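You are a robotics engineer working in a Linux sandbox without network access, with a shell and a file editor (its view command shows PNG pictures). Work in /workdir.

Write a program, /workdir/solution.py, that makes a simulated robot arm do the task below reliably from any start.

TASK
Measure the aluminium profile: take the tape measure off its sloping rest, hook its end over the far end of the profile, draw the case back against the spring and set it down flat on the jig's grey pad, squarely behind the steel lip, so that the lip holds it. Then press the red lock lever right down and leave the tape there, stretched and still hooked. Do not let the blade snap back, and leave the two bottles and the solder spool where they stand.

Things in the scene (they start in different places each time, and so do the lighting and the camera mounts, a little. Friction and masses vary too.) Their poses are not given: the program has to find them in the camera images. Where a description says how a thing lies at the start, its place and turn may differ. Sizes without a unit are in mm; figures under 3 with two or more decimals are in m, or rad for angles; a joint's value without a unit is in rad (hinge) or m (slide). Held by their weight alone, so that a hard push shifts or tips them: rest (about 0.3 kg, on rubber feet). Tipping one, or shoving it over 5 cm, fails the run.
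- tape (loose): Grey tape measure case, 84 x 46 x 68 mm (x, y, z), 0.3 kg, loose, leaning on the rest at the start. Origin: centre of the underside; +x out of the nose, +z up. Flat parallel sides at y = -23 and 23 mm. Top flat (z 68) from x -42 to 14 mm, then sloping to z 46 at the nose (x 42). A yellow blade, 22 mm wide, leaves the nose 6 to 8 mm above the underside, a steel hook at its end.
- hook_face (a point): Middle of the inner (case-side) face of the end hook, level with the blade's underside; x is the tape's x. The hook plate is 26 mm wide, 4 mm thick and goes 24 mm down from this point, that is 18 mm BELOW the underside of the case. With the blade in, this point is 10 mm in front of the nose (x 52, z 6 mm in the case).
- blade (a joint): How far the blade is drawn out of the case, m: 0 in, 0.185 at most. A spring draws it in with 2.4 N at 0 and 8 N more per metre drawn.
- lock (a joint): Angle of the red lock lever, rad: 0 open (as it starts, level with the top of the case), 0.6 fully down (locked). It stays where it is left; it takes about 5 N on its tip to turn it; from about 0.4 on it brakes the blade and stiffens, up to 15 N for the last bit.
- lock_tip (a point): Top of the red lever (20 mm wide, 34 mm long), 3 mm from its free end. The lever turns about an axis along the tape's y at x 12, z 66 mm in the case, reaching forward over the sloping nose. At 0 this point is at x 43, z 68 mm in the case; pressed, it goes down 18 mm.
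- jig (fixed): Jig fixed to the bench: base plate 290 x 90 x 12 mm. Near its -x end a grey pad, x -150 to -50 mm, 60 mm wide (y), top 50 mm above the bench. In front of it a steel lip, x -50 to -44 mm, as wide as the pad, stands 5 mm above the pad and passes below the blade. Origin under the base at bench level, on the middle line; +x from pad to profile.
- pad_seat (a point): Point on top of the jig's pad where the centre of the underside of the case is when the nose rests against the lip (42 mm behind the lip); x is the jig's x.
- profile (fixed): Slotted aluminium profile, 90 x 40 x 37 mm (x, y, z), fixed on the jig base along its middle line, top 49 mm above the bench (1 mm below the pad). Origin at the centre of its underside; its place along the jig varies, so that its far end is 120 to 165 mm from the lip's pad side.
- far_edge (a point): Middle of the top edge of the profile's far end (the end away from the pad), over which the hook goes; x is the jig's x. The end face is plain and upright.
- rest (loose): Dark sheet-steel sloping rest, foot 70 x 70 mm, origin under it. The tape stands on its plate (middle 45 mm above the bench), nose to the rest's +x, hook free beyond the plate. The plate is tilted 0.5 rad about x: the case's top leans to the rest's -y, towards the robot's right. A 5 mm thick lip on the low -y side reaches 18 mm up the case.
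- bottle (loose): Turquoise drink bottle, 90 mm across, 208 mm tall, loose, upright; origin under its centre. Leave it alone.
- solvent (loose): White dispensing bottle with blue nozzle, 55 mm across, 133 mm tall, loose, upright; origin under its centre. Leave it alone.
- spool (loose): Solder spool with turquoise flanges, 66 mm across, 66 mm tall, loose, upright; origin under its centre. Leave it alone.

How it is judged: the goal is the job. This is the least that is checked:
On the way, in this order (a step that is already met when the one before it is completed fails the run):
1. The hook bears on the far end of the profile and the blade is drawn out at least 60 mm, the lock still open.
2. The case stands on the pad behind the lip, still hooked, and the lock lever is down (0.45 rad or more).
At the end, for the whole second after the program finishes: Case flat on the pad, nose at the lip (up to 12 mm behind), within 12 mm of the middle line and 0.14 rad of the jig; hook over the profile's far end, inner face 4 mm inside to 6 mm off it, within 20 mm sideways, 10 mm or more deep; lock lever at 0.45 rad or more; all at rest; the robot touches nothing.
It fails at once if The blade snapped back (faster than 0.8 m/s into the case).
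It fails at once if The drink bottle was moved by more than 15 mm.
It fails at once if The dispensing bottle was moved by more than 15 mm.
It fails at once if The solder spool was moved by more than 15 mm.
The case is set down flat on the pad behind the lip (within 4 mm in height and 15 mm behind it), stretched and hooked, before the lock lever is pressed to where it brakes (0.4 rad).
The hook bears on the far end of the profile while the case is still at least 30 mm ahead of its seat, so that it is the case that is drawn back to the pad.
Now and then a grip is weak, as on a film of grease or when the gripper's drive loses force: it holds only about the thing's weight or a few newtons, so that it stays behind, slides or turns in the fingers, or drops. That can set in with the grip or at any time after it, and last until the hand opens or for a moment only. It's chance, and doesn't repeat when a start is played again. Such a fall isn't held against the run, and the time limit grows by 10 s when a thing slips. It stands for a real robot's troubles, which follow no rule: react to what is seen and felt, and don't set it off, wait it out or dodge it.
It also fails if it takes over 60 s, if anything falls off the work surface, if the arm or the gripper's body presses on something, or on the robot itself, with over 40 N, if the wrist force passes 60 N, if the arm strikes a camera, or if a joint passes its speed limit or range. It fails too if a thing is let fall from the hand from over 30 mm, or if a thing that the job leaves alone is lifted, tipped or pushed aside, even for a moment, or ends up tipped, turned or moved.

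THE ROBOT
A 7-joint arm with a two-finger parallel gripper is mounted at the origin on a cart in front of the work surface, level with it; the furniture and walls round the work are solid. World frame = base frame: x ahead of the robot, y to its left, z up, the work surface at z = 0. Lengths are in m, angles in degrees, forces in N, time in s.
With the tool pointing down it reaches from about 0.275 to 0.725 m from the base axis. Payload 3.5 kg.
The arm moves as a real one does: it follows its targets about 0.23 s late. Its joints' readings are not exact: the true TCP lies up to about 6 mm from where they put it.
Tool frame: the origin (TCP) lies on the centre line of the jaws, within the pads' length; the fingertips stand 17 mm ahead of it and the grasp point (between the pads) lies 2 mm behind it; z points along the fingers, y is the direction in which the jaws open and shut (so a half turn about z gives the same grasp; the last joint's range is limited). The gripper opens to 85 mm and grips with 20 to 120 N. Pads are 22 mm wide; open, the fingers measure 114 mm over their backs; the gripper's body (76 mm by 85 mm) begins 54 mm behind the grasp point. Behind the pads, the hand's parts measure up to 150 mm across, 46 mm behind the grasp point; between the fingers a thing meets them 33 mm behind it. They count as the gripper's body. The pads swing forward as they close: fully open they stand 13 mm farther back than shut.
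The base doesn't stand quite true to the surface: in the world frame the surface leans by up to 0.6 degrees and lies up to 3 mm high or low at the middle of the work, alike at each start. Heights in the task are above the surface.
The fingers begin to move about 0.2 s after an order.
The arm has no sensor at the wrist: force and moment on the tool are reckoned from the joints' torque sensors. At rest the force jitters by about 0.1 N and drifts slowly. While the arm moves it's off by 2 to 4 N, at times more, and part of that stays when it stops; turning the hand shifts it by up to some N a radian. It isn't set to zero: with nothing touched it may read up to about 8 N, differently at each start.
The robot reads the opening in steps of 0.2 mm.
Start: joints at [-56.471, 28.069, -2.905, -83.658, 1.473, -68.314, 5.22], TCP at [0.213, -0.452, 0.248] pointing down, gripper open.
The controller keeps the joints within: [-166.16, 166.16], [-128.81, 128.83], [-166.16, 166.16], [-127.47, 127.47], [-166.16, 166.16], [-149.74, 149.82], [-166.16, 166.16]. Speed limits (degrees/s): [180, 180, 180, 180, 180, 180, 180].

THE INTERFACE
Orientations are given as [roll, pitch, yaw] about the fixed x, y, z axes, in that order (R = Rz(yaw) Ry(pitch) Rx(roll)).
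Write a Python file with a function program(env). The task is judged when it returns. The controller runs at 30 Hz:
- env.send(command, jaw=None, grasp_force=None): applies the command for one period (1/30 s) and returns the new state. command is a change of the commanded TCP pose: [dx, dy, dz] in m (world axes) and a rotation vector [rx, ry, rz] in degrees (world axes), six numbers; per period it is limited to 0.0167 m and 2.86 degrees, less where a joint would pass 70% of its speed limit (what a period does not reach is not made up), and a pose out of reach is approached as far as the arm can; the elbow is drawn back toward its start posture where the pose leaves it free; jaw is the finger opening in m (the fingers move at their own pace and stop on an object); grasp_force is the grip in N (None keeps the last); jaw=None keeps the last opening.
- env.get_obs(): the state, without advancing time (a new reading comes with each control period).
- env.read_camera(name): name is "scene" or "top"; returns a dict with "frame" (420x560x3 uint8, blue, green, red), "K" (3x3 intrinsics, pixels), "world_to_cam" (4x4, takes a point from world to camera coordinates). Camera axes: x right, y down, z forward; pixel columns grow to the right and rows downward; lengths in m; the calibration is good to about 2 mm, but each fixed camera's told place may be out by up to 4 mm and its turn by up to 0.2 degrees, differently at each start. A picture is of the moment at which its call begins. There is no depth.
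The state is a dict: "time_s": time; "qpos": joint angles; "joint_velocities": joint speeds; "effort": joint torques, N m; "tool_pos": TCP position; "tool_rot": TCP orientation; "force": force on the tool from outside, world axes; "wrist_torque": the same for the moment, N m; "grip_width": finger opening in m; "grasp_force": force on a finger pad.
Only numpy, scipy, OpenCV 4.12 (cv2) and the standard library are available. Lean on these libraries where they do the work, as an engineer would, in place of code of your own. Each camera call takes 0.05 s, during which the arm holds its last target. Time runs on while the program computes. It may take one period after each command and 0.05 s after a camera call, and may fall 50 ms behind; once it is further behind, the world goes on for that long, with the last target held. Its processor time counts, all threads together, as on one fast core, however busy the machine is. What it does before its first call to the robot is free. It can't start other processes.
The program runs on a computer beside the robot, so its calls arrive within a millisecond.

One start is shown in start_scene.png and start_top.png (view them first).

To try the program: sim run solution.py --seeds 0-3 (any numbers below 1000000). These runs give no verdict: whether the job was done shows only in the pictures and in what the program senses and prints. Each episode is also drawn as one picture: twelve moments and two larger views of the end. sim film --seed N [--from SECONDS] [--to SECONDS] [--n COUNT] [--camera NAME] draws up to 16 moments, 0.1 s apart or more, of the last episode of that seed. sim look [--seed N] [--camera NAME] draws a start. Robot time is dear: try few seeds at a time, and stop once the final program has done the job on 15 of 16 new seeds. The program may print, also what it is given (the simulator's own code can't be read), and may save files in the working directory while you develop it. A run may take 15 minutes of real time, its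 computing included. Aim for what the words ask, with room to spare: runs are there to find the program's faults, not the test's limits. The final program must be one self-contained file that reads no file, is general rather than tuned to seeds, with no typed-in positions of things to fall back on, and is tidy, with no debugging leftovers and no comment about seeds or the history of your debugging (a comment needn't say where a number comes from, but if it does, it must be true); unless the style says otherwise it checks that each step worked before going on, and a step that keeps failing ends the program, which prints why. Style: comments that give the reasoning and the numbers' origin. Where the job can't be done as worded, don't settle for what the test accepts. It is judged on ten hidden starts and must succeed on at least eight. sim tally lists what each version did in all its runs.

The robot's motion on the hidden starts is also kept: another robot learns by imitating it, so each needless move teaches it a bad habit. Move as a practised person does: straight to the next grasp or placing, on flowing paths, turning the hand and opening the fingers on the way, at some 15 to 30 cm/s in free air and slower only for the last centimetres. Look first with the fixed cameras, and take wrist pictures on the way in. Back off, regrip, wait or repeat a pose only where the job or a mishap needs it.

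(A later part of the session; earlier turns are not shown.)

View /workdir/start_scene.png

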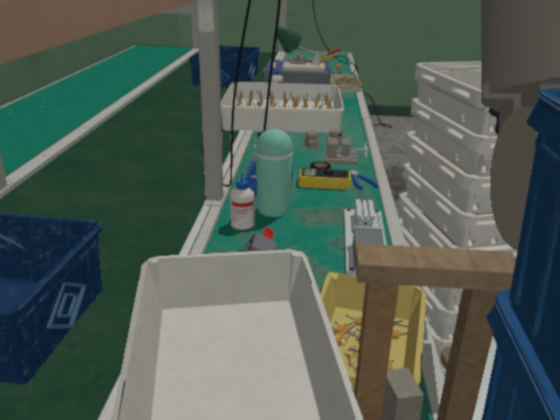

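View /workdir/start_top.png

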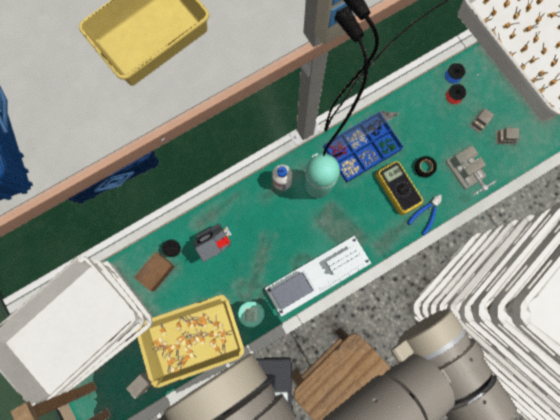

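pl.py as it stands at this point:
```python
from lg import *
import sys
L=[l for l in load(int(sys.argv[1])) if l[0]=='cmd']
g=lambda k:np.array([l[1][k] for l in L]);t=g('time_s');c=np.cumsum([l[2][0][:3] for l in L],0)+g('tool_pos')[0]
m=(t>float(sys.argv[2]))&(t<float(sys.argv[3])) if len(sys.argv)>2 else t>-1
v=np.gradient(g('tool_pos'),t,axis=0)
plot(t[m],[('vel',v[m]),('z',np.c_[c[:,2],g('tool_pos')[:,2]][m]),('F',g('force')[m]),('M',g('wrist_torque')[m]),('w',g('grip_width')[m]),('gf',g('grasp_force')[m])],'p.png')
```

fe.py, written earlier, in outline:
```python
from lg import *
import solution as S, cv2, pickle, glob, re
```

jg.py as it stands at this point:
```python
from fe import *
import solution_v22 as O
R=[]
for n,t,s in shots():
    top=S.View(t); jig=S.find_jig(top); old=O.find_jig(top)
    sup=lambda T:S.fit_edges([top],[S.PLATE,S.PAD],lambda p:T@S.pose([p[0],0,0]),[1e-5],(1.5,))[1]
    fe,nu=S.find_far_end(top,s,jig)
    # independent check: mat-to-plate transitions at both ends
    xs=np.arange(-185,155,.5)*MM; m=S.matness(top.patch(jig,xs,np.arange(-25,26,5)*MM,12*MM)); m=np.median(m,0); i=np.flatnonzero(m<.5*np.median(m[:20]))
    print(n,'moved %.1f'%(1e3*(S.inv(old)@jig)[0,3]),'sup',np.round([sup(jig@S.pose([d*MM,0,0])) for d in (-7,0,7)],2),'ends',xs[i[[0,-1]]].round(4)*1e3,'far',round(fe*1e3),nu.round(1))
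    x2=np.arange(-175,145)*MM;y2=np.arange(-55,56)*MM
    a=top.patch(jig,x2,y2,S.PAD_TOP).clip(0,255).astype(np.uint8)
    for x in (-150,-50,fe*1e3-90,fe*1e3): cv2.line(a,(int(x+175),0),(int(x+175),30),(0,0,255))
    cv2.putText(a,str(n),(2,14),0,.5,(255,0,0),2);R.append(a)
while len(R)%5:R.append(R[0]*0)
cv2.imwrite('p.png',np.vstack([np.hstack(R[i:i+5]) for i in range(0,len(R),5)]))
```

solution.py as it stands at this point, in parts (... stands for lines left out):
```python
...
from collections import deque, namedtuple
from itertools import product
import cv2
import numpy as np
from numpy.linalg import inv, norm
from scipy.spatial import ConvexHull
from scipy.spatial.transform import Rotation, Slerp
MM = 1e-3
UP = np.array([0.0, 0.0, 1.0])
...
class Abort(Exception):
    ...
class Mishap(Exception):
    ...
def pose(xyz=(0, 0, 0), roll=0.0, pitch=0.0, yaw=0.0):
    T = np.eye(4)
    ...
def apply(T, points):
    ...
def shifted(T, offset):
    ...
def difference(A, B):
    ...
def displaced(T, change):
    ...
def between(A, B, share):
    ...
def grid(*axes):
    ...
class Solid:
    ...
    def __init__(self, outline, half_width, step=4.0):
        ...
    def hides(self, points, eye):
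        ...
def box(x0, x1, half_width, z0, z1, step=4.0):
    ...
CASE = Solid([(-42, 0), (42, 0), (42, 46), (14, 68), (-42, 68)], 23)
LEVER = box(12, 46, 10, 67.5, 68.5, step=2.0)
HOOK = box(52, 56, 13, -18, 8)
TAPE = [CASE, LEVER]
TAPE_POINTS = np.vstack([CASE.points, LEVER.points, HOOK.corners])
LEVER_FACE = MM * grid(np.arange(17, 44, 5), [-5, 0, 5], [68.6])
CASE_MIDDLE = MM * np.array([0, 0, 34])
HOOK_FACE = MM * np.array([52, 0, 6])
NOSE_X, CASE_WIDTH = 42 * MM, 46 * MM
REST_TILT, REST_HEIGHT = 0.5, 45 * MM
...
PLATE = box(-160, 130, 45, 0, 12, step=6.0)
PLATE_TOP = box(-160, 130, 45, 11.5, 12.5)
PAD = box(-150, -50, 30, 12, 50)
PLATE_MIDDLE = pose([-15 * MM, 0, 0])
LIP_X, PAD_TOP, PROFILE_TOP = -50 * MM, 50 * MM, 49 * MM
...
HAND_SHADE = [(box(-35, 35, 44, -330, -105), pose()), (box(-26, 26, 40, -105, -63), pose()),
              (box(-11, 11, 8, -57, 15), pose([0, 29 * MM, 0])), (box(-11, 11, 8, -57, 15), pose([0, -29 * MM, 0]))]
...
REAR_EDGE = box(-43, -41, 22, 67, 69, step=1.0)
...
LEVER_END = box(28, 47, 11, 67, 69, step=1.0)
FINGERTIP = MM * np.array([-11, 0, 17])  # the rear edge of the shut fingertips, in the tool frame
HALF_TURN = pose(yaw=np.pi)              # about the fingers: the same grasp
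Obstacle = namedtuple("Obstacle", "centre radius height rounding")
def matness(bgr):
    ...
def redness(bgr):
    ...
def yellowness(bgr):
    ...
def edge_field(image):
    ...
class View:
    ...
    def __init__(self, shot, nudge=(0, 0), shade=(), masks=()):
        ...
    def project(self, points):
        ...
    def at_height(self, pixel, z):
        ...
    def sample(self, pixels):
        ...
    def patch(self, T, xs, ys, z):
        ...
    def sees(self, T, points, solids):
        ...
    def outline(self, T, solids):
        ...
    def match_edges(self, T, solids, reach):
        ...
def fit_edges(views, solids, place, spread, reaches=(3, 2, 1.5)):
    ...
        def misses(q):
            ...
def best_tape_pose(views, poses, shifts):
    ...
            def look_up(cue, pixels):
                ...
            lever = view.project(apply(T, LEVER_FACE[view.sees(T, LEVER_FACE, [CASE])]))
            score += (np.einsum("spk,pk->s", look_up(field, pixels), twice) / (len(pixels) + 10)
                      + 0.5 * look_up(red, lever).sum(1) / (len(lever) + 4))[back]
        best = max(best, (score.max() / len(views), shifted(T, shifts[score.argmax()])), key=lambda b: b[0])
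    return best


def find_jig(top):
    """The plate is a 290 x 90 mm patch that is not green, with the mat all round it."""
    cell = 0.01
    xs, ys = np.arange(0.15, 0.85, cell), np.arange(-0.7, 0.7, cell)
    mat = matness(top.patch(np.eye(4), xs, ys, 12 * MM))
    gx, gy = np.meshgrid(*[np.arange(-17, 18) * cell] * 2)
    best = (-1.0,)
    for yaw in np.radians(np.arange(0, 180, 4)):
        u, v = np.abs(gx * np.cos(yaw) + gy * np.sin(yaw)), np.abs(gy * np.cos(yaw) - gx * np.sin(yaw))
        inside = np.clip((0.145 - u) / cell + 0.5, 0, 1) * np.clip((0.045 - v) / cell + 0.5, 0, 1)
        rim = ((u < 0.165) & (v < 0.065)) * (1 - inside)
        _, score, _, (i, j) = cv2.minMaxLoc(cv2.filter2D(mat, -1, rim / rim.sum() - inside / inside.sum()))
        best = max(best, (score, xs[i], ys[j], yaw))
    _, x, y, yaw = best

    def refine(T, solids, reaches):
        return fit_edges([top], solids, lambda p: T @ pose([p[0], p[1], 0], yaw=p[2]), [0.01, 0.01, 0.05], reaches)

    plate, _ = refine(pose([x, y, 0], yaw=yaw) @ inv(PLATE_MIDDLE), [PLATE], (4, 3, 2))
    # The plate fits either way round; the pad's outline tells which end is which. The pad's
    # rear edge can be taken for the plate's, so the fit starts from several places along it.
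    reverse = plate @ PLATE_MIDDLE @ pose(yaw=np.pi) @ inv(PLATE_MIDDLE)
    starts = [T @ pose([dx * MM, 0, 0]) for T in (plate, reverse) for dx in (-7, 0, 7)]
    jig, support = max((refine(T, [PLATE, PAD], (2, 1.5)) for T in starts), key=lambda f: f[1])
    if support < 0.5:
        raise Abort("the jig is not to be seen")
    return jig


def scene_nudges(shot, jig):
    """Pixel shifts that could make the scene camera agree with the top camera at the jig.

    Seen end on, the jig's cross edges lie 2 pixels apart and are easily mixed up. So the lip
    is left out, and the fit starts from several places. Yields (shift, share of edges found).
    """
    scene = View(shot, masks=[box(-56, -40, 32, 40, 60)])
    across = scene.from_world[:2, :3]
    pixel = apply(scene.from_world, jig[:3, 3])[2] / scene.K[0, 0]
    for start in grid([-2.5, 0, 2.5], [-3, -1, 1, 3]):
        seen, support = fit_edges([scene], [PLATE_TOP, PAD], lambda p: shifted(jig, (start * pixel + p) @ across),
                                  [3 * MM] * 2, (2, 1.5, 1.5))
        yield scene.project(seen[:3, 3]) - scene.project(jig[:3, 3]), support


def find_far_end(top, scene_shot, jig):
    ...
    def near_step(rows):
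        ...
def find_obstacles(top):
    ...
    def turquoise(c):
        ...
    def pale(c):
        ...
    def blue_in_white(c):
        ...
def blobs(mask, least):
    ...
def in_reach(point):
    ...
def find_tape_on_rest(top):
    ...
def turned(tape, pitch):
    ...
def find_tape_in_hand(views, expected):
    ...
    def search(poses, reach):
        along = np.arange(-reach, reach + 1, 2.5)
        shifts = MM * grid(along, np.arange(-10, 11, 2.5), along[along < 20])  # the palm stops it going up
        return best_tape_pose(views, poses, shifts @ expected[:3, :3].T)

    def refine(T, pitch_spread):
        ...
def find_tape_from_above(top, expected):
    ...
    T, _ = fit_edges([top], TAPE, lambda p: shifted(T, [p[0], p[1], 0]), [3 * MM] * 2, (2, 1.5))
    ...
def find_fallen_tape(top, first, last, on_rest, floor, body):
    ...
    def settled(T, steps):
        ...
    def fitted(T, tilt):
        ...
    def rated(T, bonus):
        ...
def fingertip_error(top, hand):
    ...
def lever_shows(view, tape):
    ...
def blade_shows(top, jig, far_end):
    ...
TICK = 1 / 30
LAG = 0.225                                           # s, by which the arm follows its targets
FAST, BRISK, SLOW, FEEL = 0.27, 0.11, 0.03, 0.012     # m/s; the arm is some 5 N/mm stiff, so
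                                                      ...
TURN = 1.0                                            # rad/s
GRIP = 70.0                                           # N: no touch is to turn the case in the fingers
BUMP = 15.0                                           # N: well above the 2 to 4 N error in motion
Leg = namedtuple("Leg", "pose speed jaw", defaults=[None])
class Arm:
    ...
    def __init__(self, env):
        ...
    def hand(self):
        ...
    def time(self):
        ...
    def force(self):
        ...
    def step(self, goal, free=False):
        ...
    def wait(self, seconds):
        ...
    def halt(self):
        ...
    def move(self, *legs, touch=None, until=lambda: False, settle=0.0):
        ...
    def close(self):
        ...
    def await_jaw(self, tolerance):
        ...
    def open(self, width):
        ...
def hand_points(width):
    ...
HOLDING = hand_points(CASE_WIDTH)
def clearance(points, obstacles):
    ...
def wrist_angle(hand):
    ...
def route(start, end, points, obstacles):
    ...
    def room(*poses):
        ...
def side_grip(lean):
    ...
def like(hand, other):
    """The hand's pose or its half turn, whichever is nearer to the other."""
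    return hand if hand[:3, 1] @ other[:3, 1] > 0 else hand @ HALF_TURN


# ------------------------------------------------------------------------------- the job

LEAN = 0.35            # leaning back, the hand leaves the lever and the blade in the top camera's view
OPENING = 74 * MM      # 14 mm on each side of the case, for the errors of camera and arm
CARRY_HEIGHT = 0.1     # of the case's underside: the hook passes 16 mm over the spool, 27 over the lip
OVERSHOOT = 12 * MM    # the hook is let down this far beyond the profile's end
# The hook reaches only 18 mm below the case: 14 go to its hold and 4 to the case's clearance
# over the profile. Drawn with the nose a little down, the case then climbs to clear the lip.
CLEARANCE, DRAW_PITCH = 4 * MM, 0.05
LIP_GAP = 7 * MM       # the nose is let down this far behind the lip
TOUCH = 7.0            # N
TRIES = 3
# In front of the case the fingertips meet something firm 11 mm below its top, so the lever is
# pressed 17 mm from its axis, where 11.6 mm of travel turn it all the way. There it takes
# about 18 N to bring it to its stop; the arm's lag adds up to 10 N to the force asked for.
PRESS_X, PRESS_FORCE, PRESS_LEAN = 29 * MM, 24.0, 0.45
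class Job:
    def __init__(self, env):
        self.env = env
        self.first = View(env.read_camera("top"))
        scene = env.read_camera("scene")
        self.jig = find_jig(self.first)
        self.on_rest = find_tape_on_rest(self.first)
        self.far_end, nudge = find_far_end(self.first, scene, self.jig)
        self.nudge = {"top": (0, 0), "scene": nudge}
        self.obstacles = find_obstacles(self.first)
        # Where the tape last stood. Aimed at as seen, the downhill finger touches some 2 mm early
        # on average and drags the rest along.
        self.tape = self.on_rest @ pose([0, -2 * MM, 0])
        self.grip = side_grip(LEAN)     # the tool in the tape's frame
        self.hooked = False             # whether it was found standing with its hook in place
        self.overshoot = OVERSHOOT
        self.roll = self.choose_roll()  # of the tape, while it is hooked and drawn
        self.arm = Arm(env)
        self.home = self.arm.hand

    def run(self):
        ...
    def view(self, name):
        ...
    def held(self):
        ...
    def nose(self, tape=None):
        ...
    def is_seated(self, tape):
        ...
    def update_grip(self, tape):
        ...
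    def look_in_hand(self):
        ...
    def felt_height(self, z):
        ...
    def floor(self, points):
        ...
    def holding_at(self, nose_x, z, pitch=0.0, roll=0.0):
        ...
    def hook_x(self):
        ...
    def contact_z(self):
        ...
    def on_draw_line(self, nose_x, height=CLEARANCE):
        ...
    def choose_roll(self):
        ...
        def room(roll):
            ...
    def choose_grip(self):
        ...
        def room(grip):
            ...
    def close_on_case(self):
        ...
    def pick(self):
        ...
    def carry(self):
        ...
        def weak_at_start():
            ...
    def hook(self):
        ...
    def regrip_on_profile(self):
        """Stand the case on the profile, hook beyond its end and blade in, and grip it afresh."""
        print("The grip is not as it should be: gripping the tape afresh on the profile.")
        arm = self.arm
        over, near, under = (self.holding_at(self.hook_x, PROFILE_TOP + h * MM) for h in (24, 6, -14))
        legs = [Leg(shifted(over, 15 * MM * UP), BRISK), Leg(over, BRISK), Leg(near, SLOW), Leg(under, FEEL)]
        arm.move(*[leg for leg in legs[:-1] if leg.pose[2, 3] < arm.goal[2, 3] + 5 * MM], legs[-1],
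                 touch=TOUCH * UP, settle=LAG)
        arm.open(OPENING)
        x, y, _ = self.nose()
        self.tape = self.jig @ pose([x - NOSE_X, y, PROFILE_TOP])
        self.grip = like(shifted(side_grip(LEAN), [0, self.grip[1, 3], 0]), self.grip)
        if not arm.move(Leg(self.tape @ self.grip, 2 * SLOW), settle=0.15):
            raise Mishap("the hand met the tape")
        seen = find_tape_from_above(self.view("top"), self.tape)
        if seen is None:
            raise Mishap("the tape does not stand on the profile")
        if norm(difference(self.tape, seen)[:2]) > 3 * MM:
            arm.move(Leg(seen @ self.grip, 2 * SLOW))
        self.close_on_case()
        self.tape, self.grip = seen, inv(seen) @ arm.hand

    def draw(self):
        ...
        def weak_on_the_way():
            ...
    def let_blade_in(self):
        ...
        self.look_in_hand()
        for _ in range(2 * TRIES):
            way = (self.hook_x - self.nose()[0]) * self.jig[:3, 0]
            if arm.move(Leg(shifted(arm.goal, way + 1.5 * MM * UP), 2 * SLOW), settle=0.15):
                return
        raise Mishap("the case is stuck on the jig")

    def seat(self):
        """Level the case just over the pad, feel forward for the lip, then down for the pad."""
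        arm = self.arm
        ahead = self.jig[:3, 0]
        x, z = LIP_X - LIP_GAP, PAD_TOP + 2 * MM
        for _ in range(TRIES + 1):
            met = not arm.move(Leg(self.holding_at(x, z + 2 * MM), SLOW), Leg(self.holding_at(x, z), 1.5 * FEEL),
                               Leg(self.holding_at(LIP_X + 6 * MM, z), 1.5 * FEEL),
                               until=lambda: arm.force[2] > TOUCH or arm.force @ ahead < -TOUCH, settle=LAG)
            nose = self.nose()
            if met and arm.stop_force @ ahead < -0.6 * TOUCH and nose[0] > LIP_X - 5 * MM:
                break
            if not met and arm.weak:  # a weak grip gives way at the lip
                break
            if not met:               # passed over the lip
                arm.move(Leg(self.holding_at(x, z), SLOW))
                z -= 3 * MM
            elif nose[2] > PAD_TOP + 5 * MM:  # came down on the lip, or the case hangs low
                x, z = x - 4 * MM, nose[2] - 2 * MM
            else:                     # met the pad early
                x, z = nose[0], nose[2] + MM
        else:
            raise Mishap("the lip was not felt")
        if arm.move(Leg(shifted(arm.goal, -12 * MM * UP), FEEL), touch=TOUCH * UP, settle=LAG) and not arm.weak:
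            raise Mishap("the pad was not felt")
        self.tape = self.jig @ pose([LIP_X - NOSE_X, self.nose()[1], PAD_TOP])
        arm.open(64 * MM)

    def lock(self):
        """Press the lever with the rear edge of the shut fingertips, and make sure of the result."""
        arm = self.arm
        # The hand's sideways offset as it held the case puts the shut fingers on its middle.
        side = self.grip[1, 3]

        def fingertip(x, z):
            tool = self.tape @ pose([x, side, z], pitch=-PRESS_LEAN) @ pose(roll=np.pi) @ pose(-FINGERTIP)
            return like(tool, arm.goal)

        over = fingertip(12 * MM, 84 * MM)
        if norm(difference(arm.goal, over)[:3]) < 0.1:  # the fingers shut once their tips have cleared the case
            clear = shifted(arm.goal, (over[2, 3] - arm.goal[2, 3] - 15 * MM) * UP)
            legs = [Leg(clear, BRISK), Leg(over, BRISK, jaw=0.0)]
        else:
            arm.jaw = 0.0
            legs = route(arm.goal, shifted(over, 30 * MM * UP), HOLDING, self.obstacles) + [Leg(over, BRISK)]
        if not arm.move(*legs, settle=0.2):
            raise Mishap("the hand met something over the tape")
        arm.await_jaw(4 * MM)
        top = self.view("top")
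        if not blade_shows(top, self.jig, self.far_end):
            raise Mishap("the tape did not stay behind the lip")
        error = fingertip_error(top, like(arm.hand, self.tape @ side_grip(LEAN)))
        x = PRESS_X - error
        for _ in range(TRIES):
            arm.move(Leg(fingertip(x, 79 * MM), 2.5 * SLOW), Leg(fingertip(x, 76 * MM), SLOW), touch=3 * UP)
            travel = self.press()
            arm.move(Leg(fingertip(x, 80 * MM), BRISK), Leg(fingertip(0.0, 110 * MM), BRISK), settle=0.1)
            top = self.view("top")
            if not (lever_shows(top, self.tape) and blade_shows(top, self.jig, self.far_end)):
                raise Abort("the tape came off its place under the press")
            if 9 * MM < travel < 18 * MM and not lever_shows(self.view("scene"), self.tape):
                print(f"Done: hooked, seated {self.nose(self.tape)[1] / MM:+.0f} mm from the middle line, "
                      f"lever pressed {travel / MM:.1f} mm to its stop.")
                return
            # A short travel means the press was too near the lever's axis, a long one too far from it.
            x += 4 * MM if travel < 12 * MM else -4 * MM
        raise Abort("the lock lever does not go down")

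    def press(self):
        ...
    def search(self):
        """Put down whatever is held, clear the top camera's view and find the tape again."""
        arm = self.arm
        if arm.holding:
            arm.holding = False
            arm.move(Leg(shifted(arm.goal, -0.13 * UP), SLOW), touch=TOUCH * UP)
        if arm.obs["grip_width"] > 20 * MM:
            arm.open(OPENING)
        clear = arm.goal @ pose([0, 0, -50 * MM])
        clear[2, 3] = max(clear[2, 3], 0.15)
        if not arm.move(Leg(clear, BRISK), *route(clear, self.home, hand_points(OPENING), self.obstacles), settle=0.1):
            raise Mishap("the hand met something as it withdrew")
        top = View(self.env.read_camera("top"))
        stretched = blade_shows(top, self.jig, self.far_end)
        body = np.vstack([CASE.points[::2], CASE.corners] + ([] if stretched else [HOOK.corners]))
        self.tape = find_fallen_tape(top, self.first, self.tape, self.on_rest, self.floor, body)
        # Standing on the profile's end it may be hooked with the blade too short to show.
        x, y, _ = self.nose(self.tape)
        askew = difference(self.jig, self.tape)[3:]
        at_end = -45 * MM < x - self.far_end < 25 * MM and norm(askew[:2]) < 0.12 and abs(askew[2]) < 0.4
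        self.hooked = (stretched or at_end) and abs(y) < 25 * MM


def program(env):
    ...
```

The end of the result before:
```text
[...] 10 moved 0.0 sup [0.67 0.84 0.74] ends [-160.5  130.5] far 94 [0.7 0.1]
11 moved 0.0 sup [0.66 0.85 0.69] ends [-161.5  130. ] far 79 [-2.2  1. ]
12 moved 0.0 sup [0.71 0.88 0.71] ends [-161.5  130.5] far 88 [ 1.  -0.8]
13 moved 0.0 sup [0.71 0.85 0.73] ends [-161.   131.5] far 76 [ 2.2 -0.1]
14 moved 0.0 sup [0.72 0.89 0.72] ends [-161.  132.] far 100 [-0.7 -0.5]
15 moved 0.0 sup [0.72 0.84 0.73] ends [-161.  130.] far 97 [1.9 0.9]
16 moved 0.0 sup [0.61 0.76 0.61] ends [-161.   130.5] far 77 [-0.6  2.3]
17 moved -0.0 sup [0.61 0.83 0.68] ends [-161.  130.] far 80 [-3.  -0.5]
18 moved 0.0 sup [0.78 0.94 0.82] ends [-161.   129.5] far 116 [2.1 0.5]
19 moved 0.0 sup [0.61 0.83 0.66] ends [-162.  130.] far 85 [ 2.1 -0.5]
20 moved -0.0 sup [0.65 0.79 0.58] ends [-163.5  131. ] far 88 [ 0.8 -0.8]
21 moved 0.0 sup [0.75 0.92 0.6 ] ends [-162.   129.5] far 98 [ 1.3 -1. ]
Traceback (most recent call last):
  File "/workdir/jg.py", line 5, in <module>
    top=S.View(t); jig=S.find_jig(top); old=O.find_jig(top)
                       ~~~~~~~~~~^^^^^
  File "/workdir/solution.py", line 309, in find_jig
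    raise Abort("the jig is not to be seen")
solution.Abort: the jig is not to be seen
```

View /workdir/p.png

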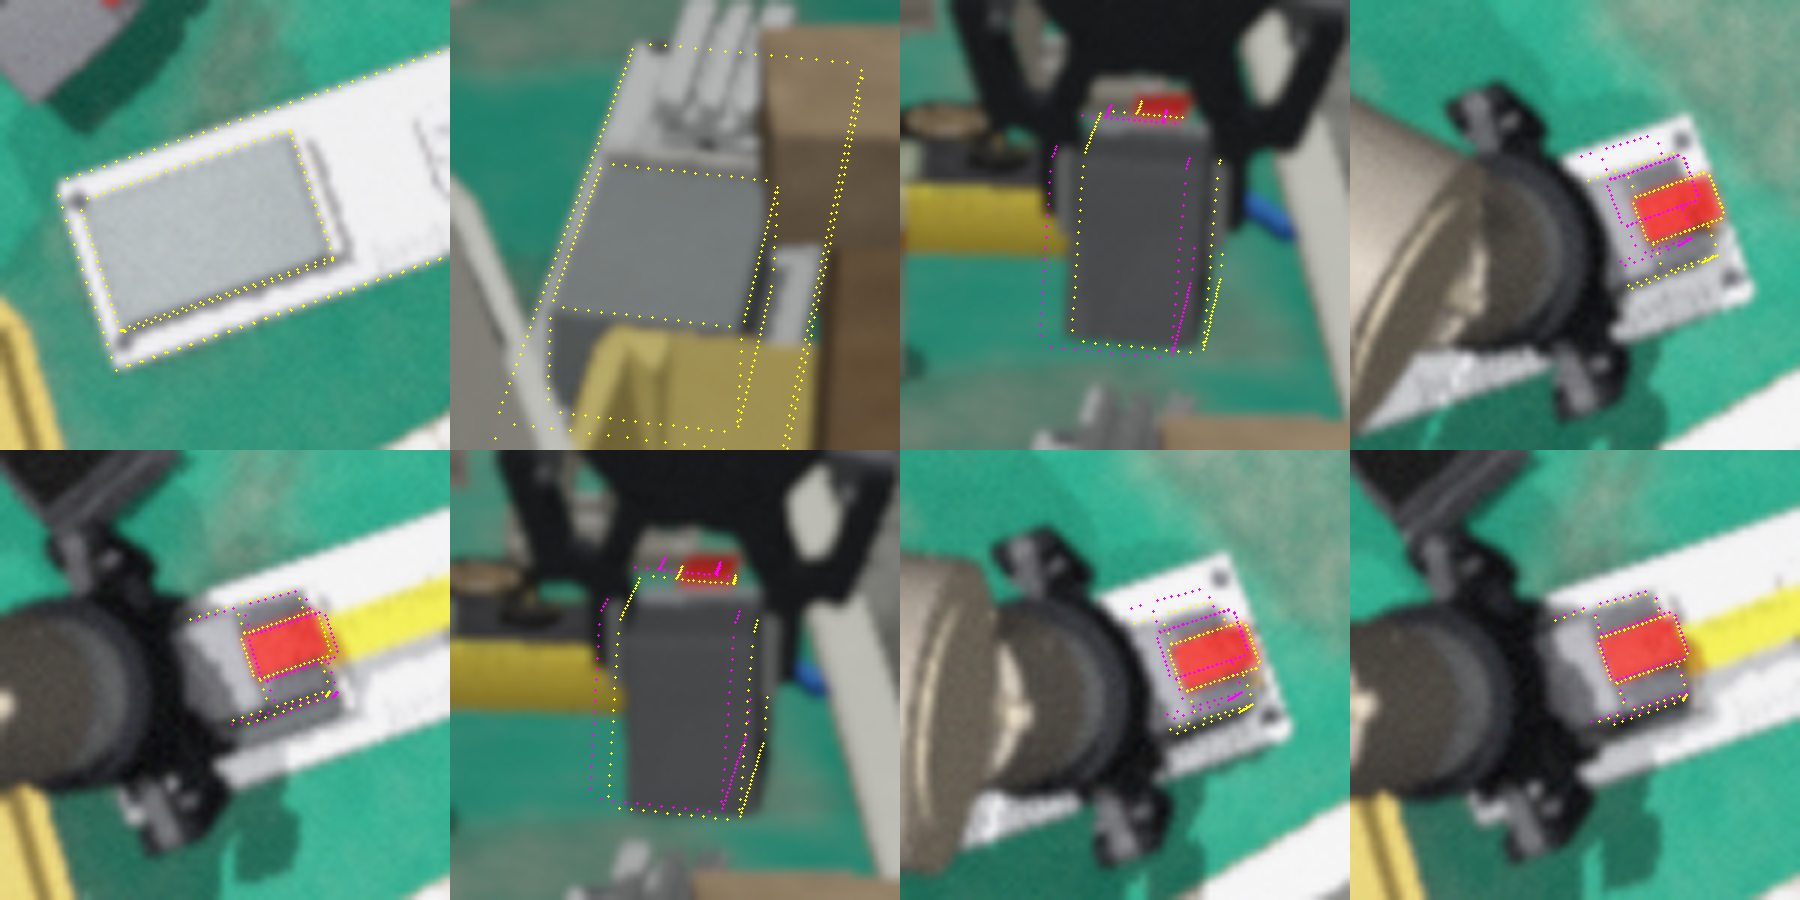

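```bash
cd /workdir && python3 pl.py 115 60 70; cp p.png p1.png; python3 - <<'E'
from fe import *
R=[]
for n,t,s in shots():
    top=S.View(t)
    try: S.find_jig(top)
    except S.Abort:
        print(n); m=(S.matness(top.image)*255).astype('u1')
        R.append(cv2.resize(np.hstack([t['frame'],cv2.cvtColor(m,8)]),None,fx=1.6,fy=1.6))
cv2.imwrite('p.png',np.vstack(R))
E
```

View /workdir/p.png

View /workdir/p1.png

```text
22
```

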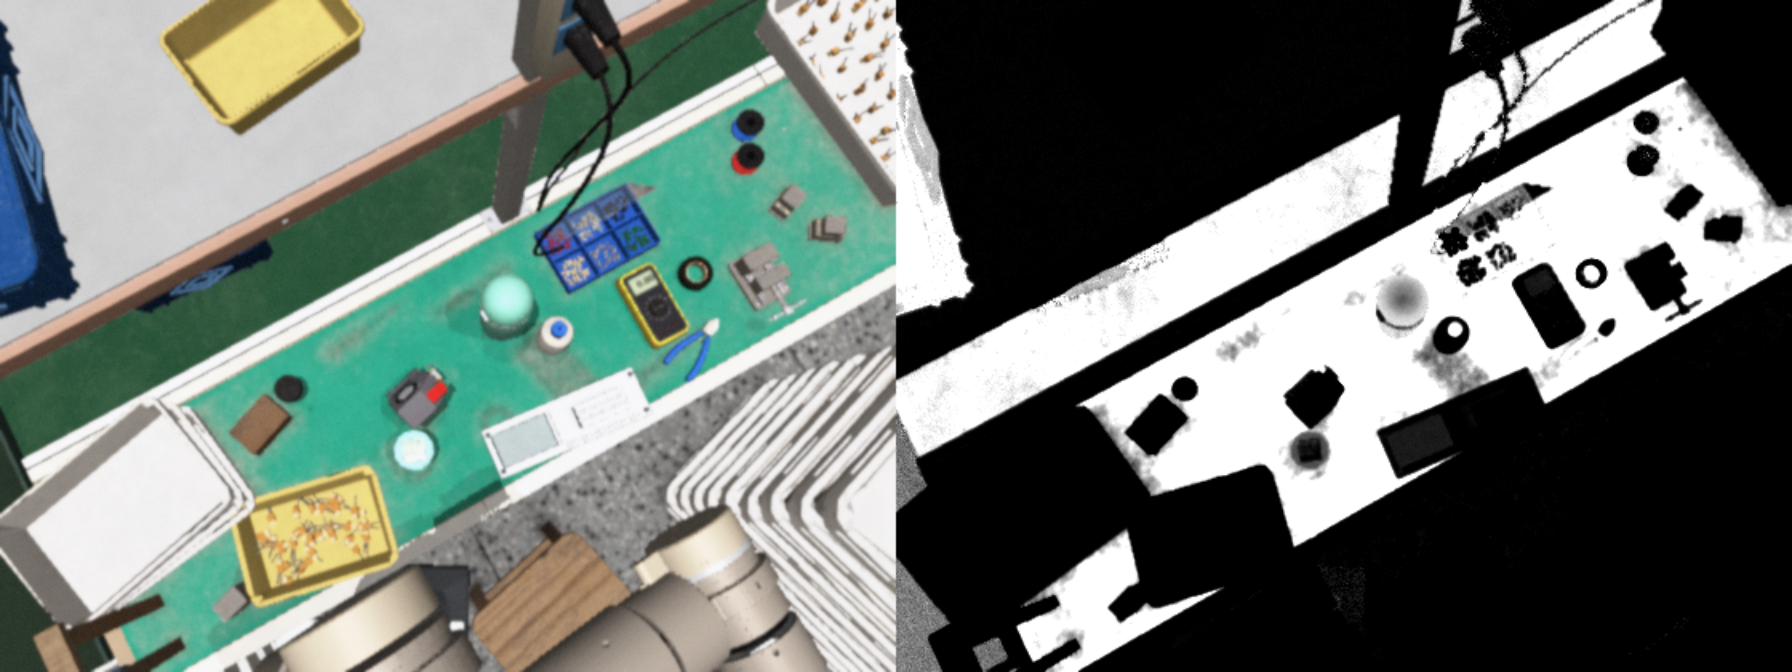

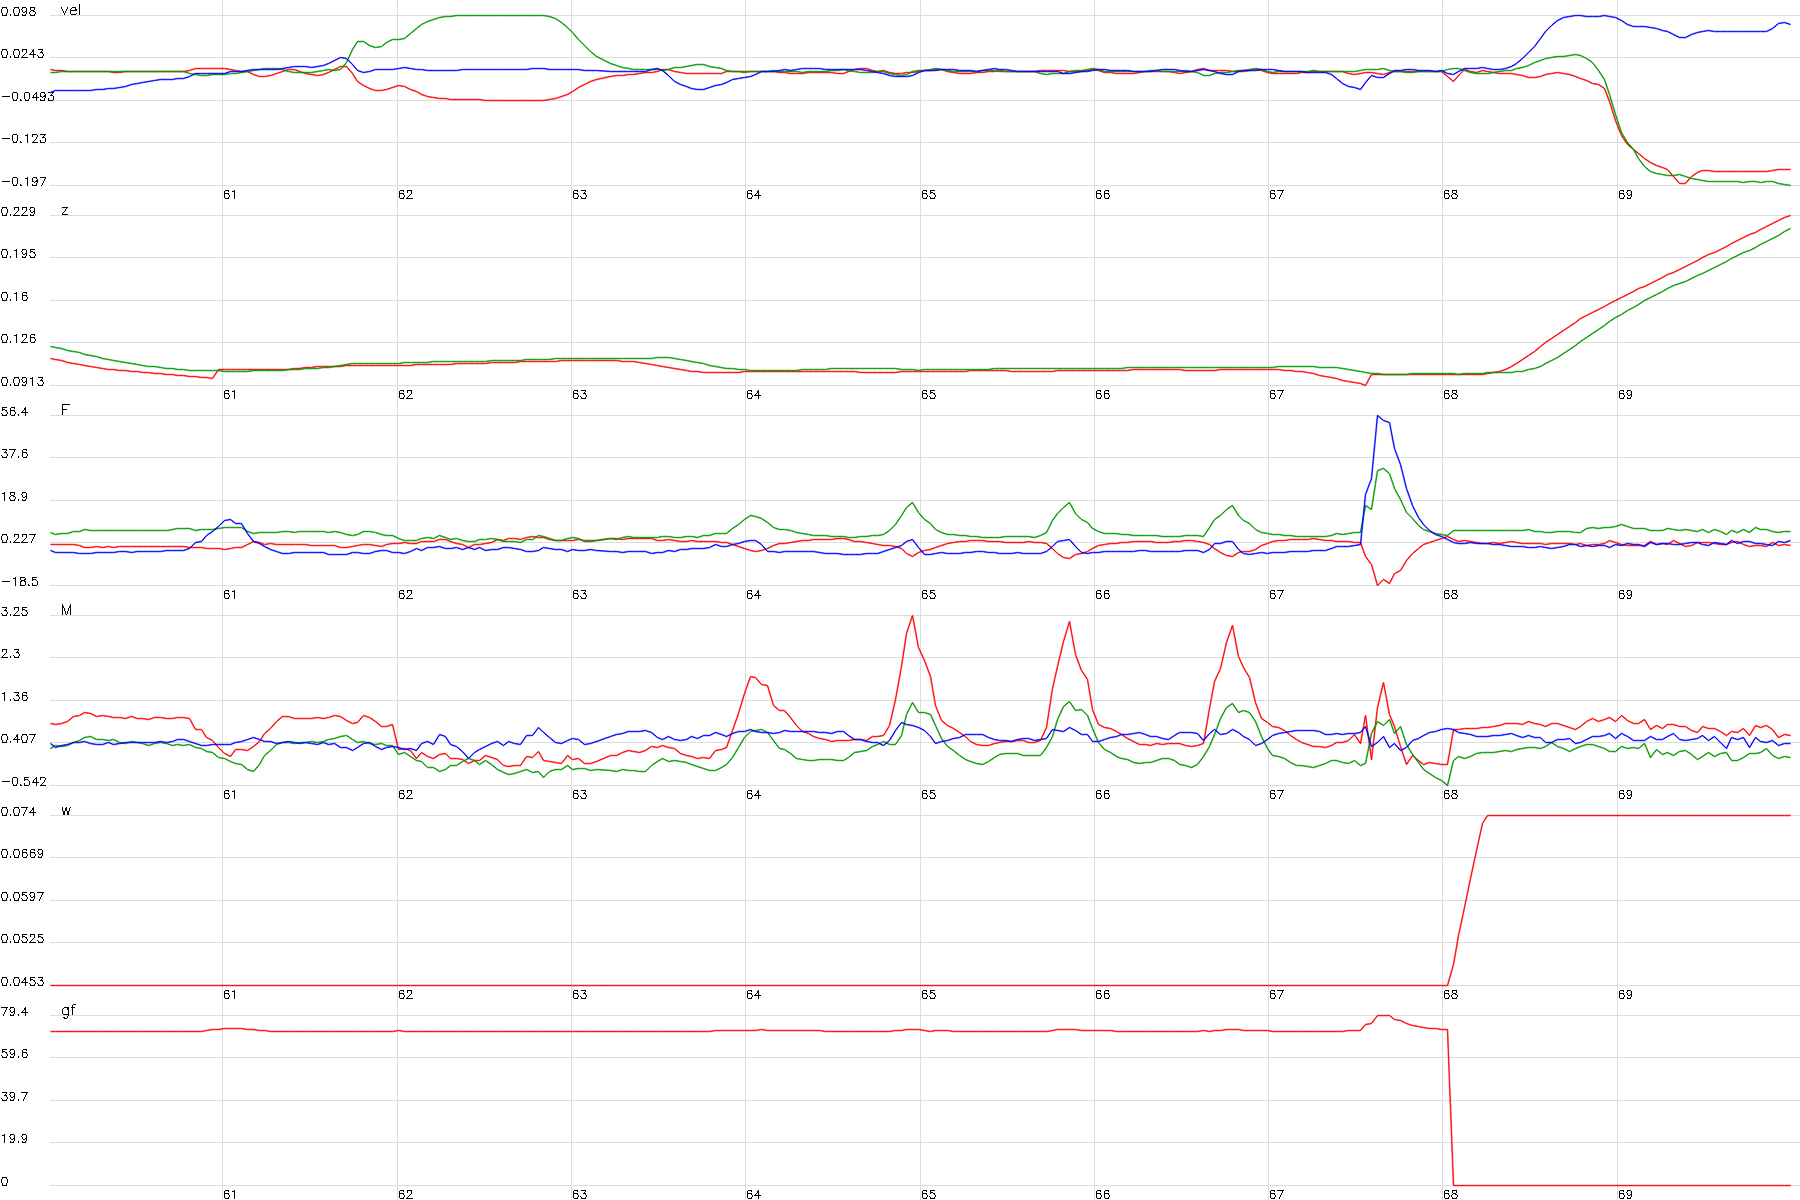

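```bash
cd /workdir && python3 - <<'E'
s=open('solution.py').read()
a=s.index("def find_jig("); b=s.index("def scene_nudges(")
s=s[:a]+'''def find_jig(top):
    """The plate is a 290 x 90 mm patch that is not green, with the mat round most of it."""
    cell = 0.01
    xs, ys = np.arange(0.15, 0.85, cell), np.arange(-0.7, 0.7, cell)
    yaws = np.radians(np.arange(0, 180, 4))
    mat = matness(top.patch(np.eye(4), xs, ys, 12 * MM))
    gx, gy = np.meshgrid(*[np.arange(-17, 18) * cell] * 2)
    scores = []
    for yaw in yaws:
        u, v = np.abs(gx * np.cos(yaw) + gy * np.sin(yaw)), np.abs(gy * np.cos(yaw) - gx * np.sin(yaw))
        inside = np.clip((0.145 - u) / cell + 0.5, 0, 1) * np.clip((0.045 - v) / cell + 0.5, 0, 1)
        rim = ((u < 0.165) & (v < 0.065)) * (1 - inside)
        scores.append(cv2.filter2D(mat, -1, rim / rim.sum() - inside / inside.sum()))
    best, heading = np.max(scores, 0), yaws[np.argmax(scores, 0)]
    peaks = np.argwhere(best == cv2.dilate(best, np.ones((7, 7))))

    def refine(T, solids, reaches):
        return fit_edges([top], solids, lambda p: T @ pose([p[0], p[1], 0], yaw=p[2]), [0.01, 0.01, 0.05], reaches)

    # The bench's rails look much the same, so the patches are tried in turn until the edges fit.
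    for j, i in sorted(peaks, key=lambda peak: -best[tuple(peak)])[:12]:
        plate, _ = refine(pose([xs[i], ys[j], 0], yaw=heading[j, i]) @ inv(PLATE_MIDDLE), [PLATE], (4, 3, 2))
        # The plate fits either way round; the pad's outline tells which end is which. The pad's
        # rear edge can be taken for the plate's, so the fit starts from several places along it.
        reverse = plate @ PLATE_MIDDLE @ pose(yaw=np.pi) @ inv(PLATE_MIDDLE)
        starts = [T @ pose([dx * MM, 0, 0]) for T in (plate, reverse) for dx in (-7, 0, 7)]
        jig, support = max((refine(T, [PLATE, PAD], (2, 1.5)) for T in starts), key=lambda f: f[1])
        if support > 0.5:
            return jig
    raise Abort("the jig is not to be seen")


'''+s[b:]
s=s.replace('''        # Where the tape last stood. Aimed at as seen, the downhill finger touches some 2 mm early
        # on average and drags the rest along.
        self.tape = self.on_rest @ pose([0, -2 * MM, 0])
''','''        self.tape = self.on_rest        # where it last stood
''')
open('solution.py','w').write(s)
import re
d=s.replace("        if support > 0.5:","        print('   cand',round(float(best[j,i]),2),xs[i].round(2),ys[j].round(2),round(float(support),2))\n        if support > 0.95:")
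open('sd.py','w').write(d)
E
python3 - <<'E' 2>&1 | awk '/cand/{printf "%s/%s ",$2,$5;next}{print ""; printf "%s: ",$0}'
import sys;sys.path.insert(0,'/workdir')
import os;os.chdir('/workdir')
from fe import *
import sd
for n,t,s in shots():
    print(n)
    try: sd.find_jig(sd.View(t))
    except sd.Abort: pass
E
```

```text

0: 0.72/0.89 0.53/0.24 0.52/0.25 0.5/0.19 0.46/0.15 0.46/0.29 0.46/0.29 0.43/0.27 0.43/0.37 0.42/0.37 0.41/0.45 0.4/0.22 
1: 0.82/0.98 
2: 0.68/0.79 0.51/0.24 0.49/0.15 0.47/0.13 0.47/0.16 0.46/0.28 0.43/0.45 0.43/0.35 0.42/0.25 0.4/0.44 0.4/0.23 0.4/0.21 
3: 0.82/0.96 
4: 0.82/0.88 0.49/0.34 0.47/0.17 0.46/0.17 0.46/0.2 0.45/0.25 0.45/0.33 0.45/0.23 0.43/0.43 0.41/0.48 0.4/0.21 0.4/0.34 
5: 0.76/0.86 0.5/0.25 0.5/0.16 0.46/0.18 0.46/0.15 0.46/0.18 0.45/0.25 0.44/0.18 0.42/0.47 0.41/0.44 0.4/0.22 0.4/0.45 
6: 0.78/0.81 0.52/0.24 0.5/0.34 0.49/0.15 0.46/0.15 0.46/0.17 0.45/0.16 0.45/0.32 0.43/0.24 0.41/0.39 0.41/0.42 0.4/0.22 
7: 0.79/0.92 0.49/0.23 0.49/0.33 0.47/0.17 0.47/0.18 0.46/0.16 0.45/0.14 0.44/0.24 0.42/0.41 0.41/0.44 0.4/0.23 0.39/0.38 
8: 0.69/0.88 0.51/0.24 0.47/0.14 0.46/0.17 0.46/0.2 0.46/0.2 0.46/0.19 0.44/0.22 0.43/0.48 0.41/0.43 0.4/0.45 0.4/0.21 
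9: 0.84/0.84 0.51/0.24 0.51/0.18 0.48/0.33 0.47/0.17 0.46/0.19 0.45/0.24 0.45/0.22 0.43/0.45 0.42/0.5 0.41/0.43 0.4/0.22 
10: 0.74/0.84 0.5/0.32 0.5/0.24 0.45/0.32 0.45/0.22 0.44/0.16 0.43/0.17 0.43/0.47 0.41/0.44 0.4/0.34 0.38/0.19 0.36/0.42 
11: 0.71/0.85 0.48/0.18 0.48/0.17 0.48/0.21 0.47/0.15 0.46/0.16 0.45/0.29 0.43/0.47 0.41/0.39 0.41/0.42 0.4/0.21 0.39/0.23 
12: 0.82/0.88 0.5/0.23 0.5/0.25 0.5/0.14 0.47/0.18 0.46/0.18 0.44/0.2 0.43/0.46 0.41/0.45 0.4/0.21 0.39/0.23 0.38/0.34 
13: 0.7/0.88 0.51/0.27 0.45/0.18 0.43/0.15 0.43/0.32 0.42/0.34 0.42/0.53 0.41/0.21 0.4/0.43 0.38/0.36 0.37/0.24 0.36/0.31 
14: 0.8/0.89 0.49/0.21 0.47/0.15 0.47/0.11 0.47/0.21 0.47/0.16 0.45/0.4 0.45/0.27 0.44/0.15 0.41/0.45 0.41/0.45 0.41/0.13 
15: 0.74/0.84 0.5/0.17 0.49/0.29 0.44/0.32 0.44/0.21 0.44/0.31 0.42/0.41 0.41/0.43 0.39/0.16 0.39/0.44 0.37/0.33 0.35/0.27 
16: 0.6/0.77 0.53/0.28 0.5/0.17 0.5/0.29 0.46/0.15 0.46/0.18 0.45/0.18 0.45/0.24 0.43/0.44 0.43/0.43 0.41/0.45 0.41/0.23 
17: 0.75/0.83 0.49/0.16 0.48/0.32 0.45/0.32 0.44/0.33 0.42/0.38 0.4/0.44 0.4/0.34 0.4/0.47 0.38/0.32 0.37/0.2 0.35/0.41 
18: 0.8/0.96 
19: 0.79/0.83 0.49/0.2 0.48/0.33 0.43/0.4 0.41/0.44 0.41/0.31 0.4/0.3 0.4/0.37 0.4/0.18 0.36/0.45 0.36/0.44 0.36/0.15 
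20: 0.77/0.8 0.52/0.2 0.46/0.18 0.46/0.14 0.44/0.35 0.44/0.18 0.43/0.42 0.41/0.45 0.39/0.2 0.38/0.5 0.37/0.22 0.37/0.29 
21: 0.76/0.92 0.49/0.22 0.48/0.33 0.44/0.36 0.43/0.31 0.43/0.53 0.42/0.19 0.41/0.44 0.39/0.33 0.36/0.14 0.36/0.43 0.36/0.43 
22: 0.51/0.15 0.51/0.26 0.51/0.13 0.5/0.77 0.47/0.13 0.46/0.18 0.43/0.22 0.42/0.44 0.42/0.41 0.4/0.22 0.39/0.45 0.39/0.23 
23: 0.76/0.83 0.52/0.24 0.47/0.17 0.47/0.14 0.47/0.18 0.46/0.2 0.44/0.48 0.43/0.25 0.41/0.38 0.41/0.42 0.39/0.22 0.36/0.09 
24: 0.82/0.72 0.51/0.16 0.47/0.2 0.46/0.19 0.44/0.15 0.44/0.2 0.42/0.34 0.42/0.26 0.41/0.44 0.41/0.39 0.4/0.23 0.4/0.36 
25: 0.78/0.77 0.5/0.33 0.49/0.26 0.44/0.17 0.42/0.43 0.41/0.44 0.4/0.33 0.4/0.17 0.39/0.3 0.39/0.53 0.38/0.34 0.36/0.42 
26: 0.78/0.93 0.5/0.18 0.48/0.21 0.47/0.33 0.46/0.14 0.45/0.12 0.45/0.17 0.45/0.16 0.43/0.44 0.42/0.24 0.4/0.44 0.4/0.21 
27: 0.81/0.91 0.52/0.23 0.5/0.31 0.48/0.17 0.47/0.14 0.46/0.16 0.44/0.25 0.42/0.48 0.42/0.34 0.41/0.43 0.41/0.23 0.39/0.23 
28: 0.79/0.81 0.5/0.27 0.5/0.21 0.46/0.17 0.46/0.18 0.46/0.25 0.45/0.17 0.45/0.2 0.44/0.51 0.42/0.41 0.4/0.23 0.4/0.44 
29: 0.83/0.98 
30: 0.77/0.87 0.5/0.33 0.49/0.26 0.48/0.18 0.45/0.11 0.45/0.15 0.45/0.15 0.42/0.57 0.42/0.46 0.41/0.43 0.39/0.22 0.36/0.2 
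31: 0.78/0.9 0.51/0.26 0.5/0.33 0.5/0.15 0.46/0.26 0.46/0.17 0.45/0.24 0.43/0.44 0.42/0.42 0.41/0.26 0.4/0.23 0.4/0.45 
32: 0.69/0.86 0.5/0.34 0.5/0.13 0.48/0.23 0.46/0.17 0.46/0.15 0.43/0.24 0.42/0.43 0.41/0.46 0.4/0.43 0.4/0.23 0.37/0.2 
33: 0.81/0.84 0.51/0.25 0.51/0.2 0.46/0.29 0.45/0.21 0.45/0.28 0.43/0.32 0.42/0.12 0.42/0.57 0.41/0.31 0.4/0.45 0.4/0.24 
34: 0.77/0.93 0.52/0.21 0.46/0.33 0.43/0.32 0.42/0.4 0.4/0.47 0.39/0.32 0.39/0.48 0.38/0.36 0.35/0.42 0.35/0.35 0.35/0.42 
35: 0.62/0.88 0.5/0.23 0.44/0.35 0.43/0.32 0.42/0.41 0.41/0.23 0.38/0.29 0.38/0.37 0.37/0.43 0.35/0.14 0.34/0.24 0.33/0.2 
36: 0.74/0.76 0.5/0.32 0.5/0.22 0.49/0.17 0.46/0.34 0.46/0.24 0.46/0.18 0.45/0.35 0.4/0.43 0.4/0.22 0.39/0.34 0.39/0.43 
37: 0.74/0.8 0.51/0.13 0.49/0.28 0.49/0.22 0.46/0.16 0.46/0.17 0.46/0.17 0.43/0.19 0.42/0.37 0.41/0.32 0.41/0.22 0.4/0.45 
38: 0.71/0.84 0.5/0.31 0.49/0.15 0.49/0.2 0.46/0.17 0.4/0.43 0.39/0.31 0.39/0.23 0.38/0.4 0.38/0.25 0.35/0.43 0.34/0.29 
39: 0.8/0.85 0.53/0.25 0.51/0.17 0.47/0.15 0.47/0.18 0.47/0.19 0.44/0.23 0.44/0.3 0.43/0.49 0.41/0.38 0.41/0.44 0.4/0.21 
40: 0.71/0.86 0.5/0.32 0.48/0.22 0.46/0.19 0.46/0.25 0.46/0.17 0.46/0.16 0.42/0.48 0.41/0.42 0.38/0.27 0.38/0.36 0.38/0.36 
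41: 0.76/0.95 0.5/0.18 0.48/0.31 0.48/0.18 0.46/0.29 0.42/0.41 0.4/0.42 0.4/0.22 0.39/0.32 0.37/0.12 0.37/0.47 0.36/0.42 
42: 0.73/0.86 0.51/0.24 0.49/0.33 0.45/0.23 0.44/0.13 0.43/0.16 0.42/0.31 0.4/0.42 0.38/0.45 0.36/0.22 0.35/0.43 0.35/0.4 
43: 0.82/0.85 0.5/0.21 0.5/0.17 0.46/0.12 0.45/0.32 0.44/0.38 0.43/0.21 0.42/0.39 0.41/0.45 0.39/0.22 0.39/0.23 0.38/0.35 
44: 0.59/0.74 0.5/0.25 0.5/0.22 0.49/0.19 0.47/0.14 0.46/0.33 0.44/0.23 0.43/0.38 0.42/0.37 0.41/0.45 0.41/0.28 0.41/0.3 
45: 0.81/0.92 0.52/0.27 0.5/0.29 0.47/0.16 0.46/0.15 0.46/0.16 0.44/0.27 0.43/0.41 0.42/0.43 0.41/0.43 0.4/0.22 0.39/0.3 
46: 0.79/0.79 0.52/0.24 0.5/0.32 0.49/0.19 0.49/0.17 0.46/0.12 0.46/0.17 0.44/0.24 0.41/0.39 0.41/0.48 0.41/0.42 0.4/0.22 
47: 0.77/0.99 
48: 0.71/0.75 0.53/0.24 0.51/0.27 0.5/0.16 0.47/0.16 0.47/0.18 0.47/0.33 0.42/0.27 0.41/0.43 0.41/0.52 0.4/0.22 0.39/0.21 
49: 0.77/0.75 0.51/0.24 0.47/0.33 0.44/0.15 0.44/0.28 0.43/0.15 0.41/0.28 0.4/0.44 0.38/0.5 0.35/0.26 0.35/0.38 0.35/0.45 
103: 0.8/0.84 0.5/0.2 0.49/0.14 0.46/0.16 0.46/0.23 0.44/0.23 0.42/0.45 0.41/0.35 0.41/0.21 0.4/0.45 0.39/0.23 0.37/0.12 
105: 0.75/0.91 0.51/0.15 0.48/0.19 0.45/0.3 0.44/0.22 0.43/0.21 0.42/0.5 0.41/0.45 0.4/0.32 0.4/0.22 0.39/0.43 0.39/0.23 
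114: 0.84/0.83 0.5/0.33 0.49/0.16 0.47/0.21 0.46/0.17 0.46/0.19 0.44/0.27 0.42/0.49 0.42/0.41 0.41/0.44 0.4/0.21 0.39/0.16 
115: 0.76/0.88 0.52/0.21 0.49/0.33 0.43/0.41 0.42/0.13 0.42/0.43 0.42/0.32 0.41/0.32 0.41/0.44 0.39/0.23 0.39/0.24 0.38/0.33
```

```bash
cd /workdir && python3 - <<'E'
s=open('solution.py').read()
s=s.replace("        if support > 0.5:\n            return jig","        if support > 0.63:  # in trial pictures the jig gave over 0.7 and all else under 0.6\n            return jig")
a=s.index("    def seat(self):"); b=s.index("    def lock(self):")
s=s[:a]+'''    def seat(self):
        """Level the case, feel down for the pad, then forward for the lip, and let go.

        The lip is only 5 mm high, no more than the error in height, so the pad comes first.
        """
        arm = self.arm
        ahead = self.jig[:3, 0]
        for attempt in range(TRIES):
            x = LIP_X - LIP_GAP - attempt * 5 * MM
            over, under = self.holding_at(x, PAD_TOP + 7 * MM), self.holding_at(x, PAD_TOP - 8 * MM)
            if attempt:
                print("The lip was not felt: setting the case down farther back.")
                arm.move(Leg(shifted(arm.goal, 3 * MM * UP), SLOW), Leg(shifted(over, 2 * MM * UP), SLOW))
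            arm.move(Leg(over, 1.5 * FEEL), Leg(under, FEEL), touch=TOUCH * UP, settle=LAG)
            # A millimetre up, the pad's friction cannot be taken for the lip.
            start = shifted(arm.goal, MM * UP)
            end = shifted(start, (LIP_X + 7 * MM - self.nose()[0]) * ahead)
            at_lip = not arm.move(Leg(start, SLOW), Leg(end, 1.5 * FEEL), touch=-TOUCH * ahead, settle=LAG)
            if not at_lip:  # either it rides on the lip, or a weak grip has given way there
                self.look_in_hand()
            if abs(self.nose()[0] - LIP_X) < (6 if at_lip else 3) * MM:
                break
        else:
            raise Abort("the case does not come to stand behind the lip")
        self.tape = self.jig @ pose([LIP_X - NOSE_X, self.nose()[1], PAD_TOP])
        arm.step(shifted(arm.goal, -MM * UP))  # back on the pad by the time the fingers move
        arm.open(RELEASE)

'''+s[b:]
s=s.replace('''OPENING = 74 * MM      # 14 mm on each side of the case, for the errors of camera and arm
''','''OPENING = 80 * MM      # 17 mm on each side of the case, for the errors of camera and arm
RELEASE = 66 * MM      # enough to let go of a case that is known to be between the fingers
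''')
s=s.replace('''                 touch=TOUCH * UP, settle=LAG)
        arm.open(OPENING)
        x, y, _''','''                 touch=TOUCH * UP, settle=LAG)
        arm.open(RELEASE)
        x, y, _''')
s=s.replace("LIP_GAP = 7 * MM ","LIP_GAP = 8 * MM ")
s=s.replace("-0.13 * UP), SLOW), touch","-0.13 * UP), 1.5 * FEEL), touch")
s=s.replace("np.arange(-10, 11, 2.5), along[along < 20])","np.arange(-12.5, 13, 2.5), along[along < 20])")
open('solution.py','w').write(s)
E
grep -n "def open" -A4 solution.py; awk 'length>120' solution.py; python3 jg.py | tail -34
```

```text
651:    def open(self, width):
652-        self.jaw, self.holding = width, False
653-        self.await_jaw(12 * MM)
654-
655-
0 moved 0.0 sup [0.63 0.88 0.69] ends [-160.5  132. ] far 108 [3.2 1.1]
1 moved 0.0 sup [0.73 0.94 0.69] ends [-161.5  131. ] far 84 [-1.2  0.8]
2 moved 0.0 sup [0.55 0.79 0.62] ends [-160.   131.5] far 100 [0.9 3.5]
3 moved 0.0 sup [0.68 0.96 0.71] ends [-161.   131.5] far 77 [-1.5 -0.1]
4 moved 0.0 sup [0.67 0.89 0.66] ends [-162.  131.] far 99 [-1.9 -1.3]
5 moved 0.0 sup [0.65 0.85 0.71] ends [-160.5  131.5] far 73 [-2.5 -0.7]
6 moved 0.0 sup [0.66 0.78 0.65] ends [-162.   130.5] far 117 [-1.4 -0.4]
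7 moved 0.0 sup [0.75 0.93 0.81] ends [-161.5  131. ] far 103 [1.8 1.5]
8 moved -0.0 sup [0.63 0.9  0.71] ends [-160.5  132.5] far 77 [-1.9 -1. ]
9 moved 0.0 sup [0.67 0.83 0.75] ends [-161.   131.5] far 103 [2.9 0.8]
10 moved 0.0 sup [0.67 0.84 0.74] ends [-160.5  130.5] far 94 [0.7 0.1]
11 moved 0.0 sup [0.66 0.85 0.69] ends [-161.5  130. ] far 79 [-2.2  1. ]
12 moved 0.0 sup [0.71 0.88 0.71] ends [-161.5  130.5] far 88 [ 1.  -0.8]
13 moved 0.0 sup [0.71 0.85 0.73] ends [-161.   131.5] far 76 [ 2.2 -0.1]
14 moved 0.0 sup [0.72 0.89 0.72] ends [-161.  132.] far 100 [-0.7 -0.5]
15 moved 0.0 sup [0.72 0.84 0.73] ends [-161.  130.] far 97 [1.9 0.9]
16 moved 0.0 sup [0.61 0.76 0.61] ends [-161.   130.5] far 77 [-0.6  2.3]
17 moved -0.0 sup [0.61 0.83 0.68] ends [-161.  130.] far 80 [-3.  -0.5]
18 moved 0.0 sup [0.78 0.94 0.82] ends [-161.   129.5] far 116 [2.1 0.5]
19 moved 0.0 sup [0.61 0.83 0.66] ends [-162.  130.] far 85 [ 2.1 -0.5]
20 moved -0.0 sup [0.65 0.79 0.58] ends [-163.5  131. ] far 88 [ 0.8 -0.8]
21 moved 0.0 sup [0.75 0.92 0.6 ] ends [-162.   129.5] far 98 [ 1.3 -1. ]
Traceback (most recent call last):
  File "/workdir/jg.py", line 5, in <module>
    top=S.View(t); jig=S.find_jig(top); old=O.find_jig(top)
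                                            ~~~~~~~~~~^^^^^
  File "/workdir/solution_v22.py", line 307, in find_jig
    raise Abort("the jig is not to be seen")
solution_v22.Abort: the jig is not to be seen
```

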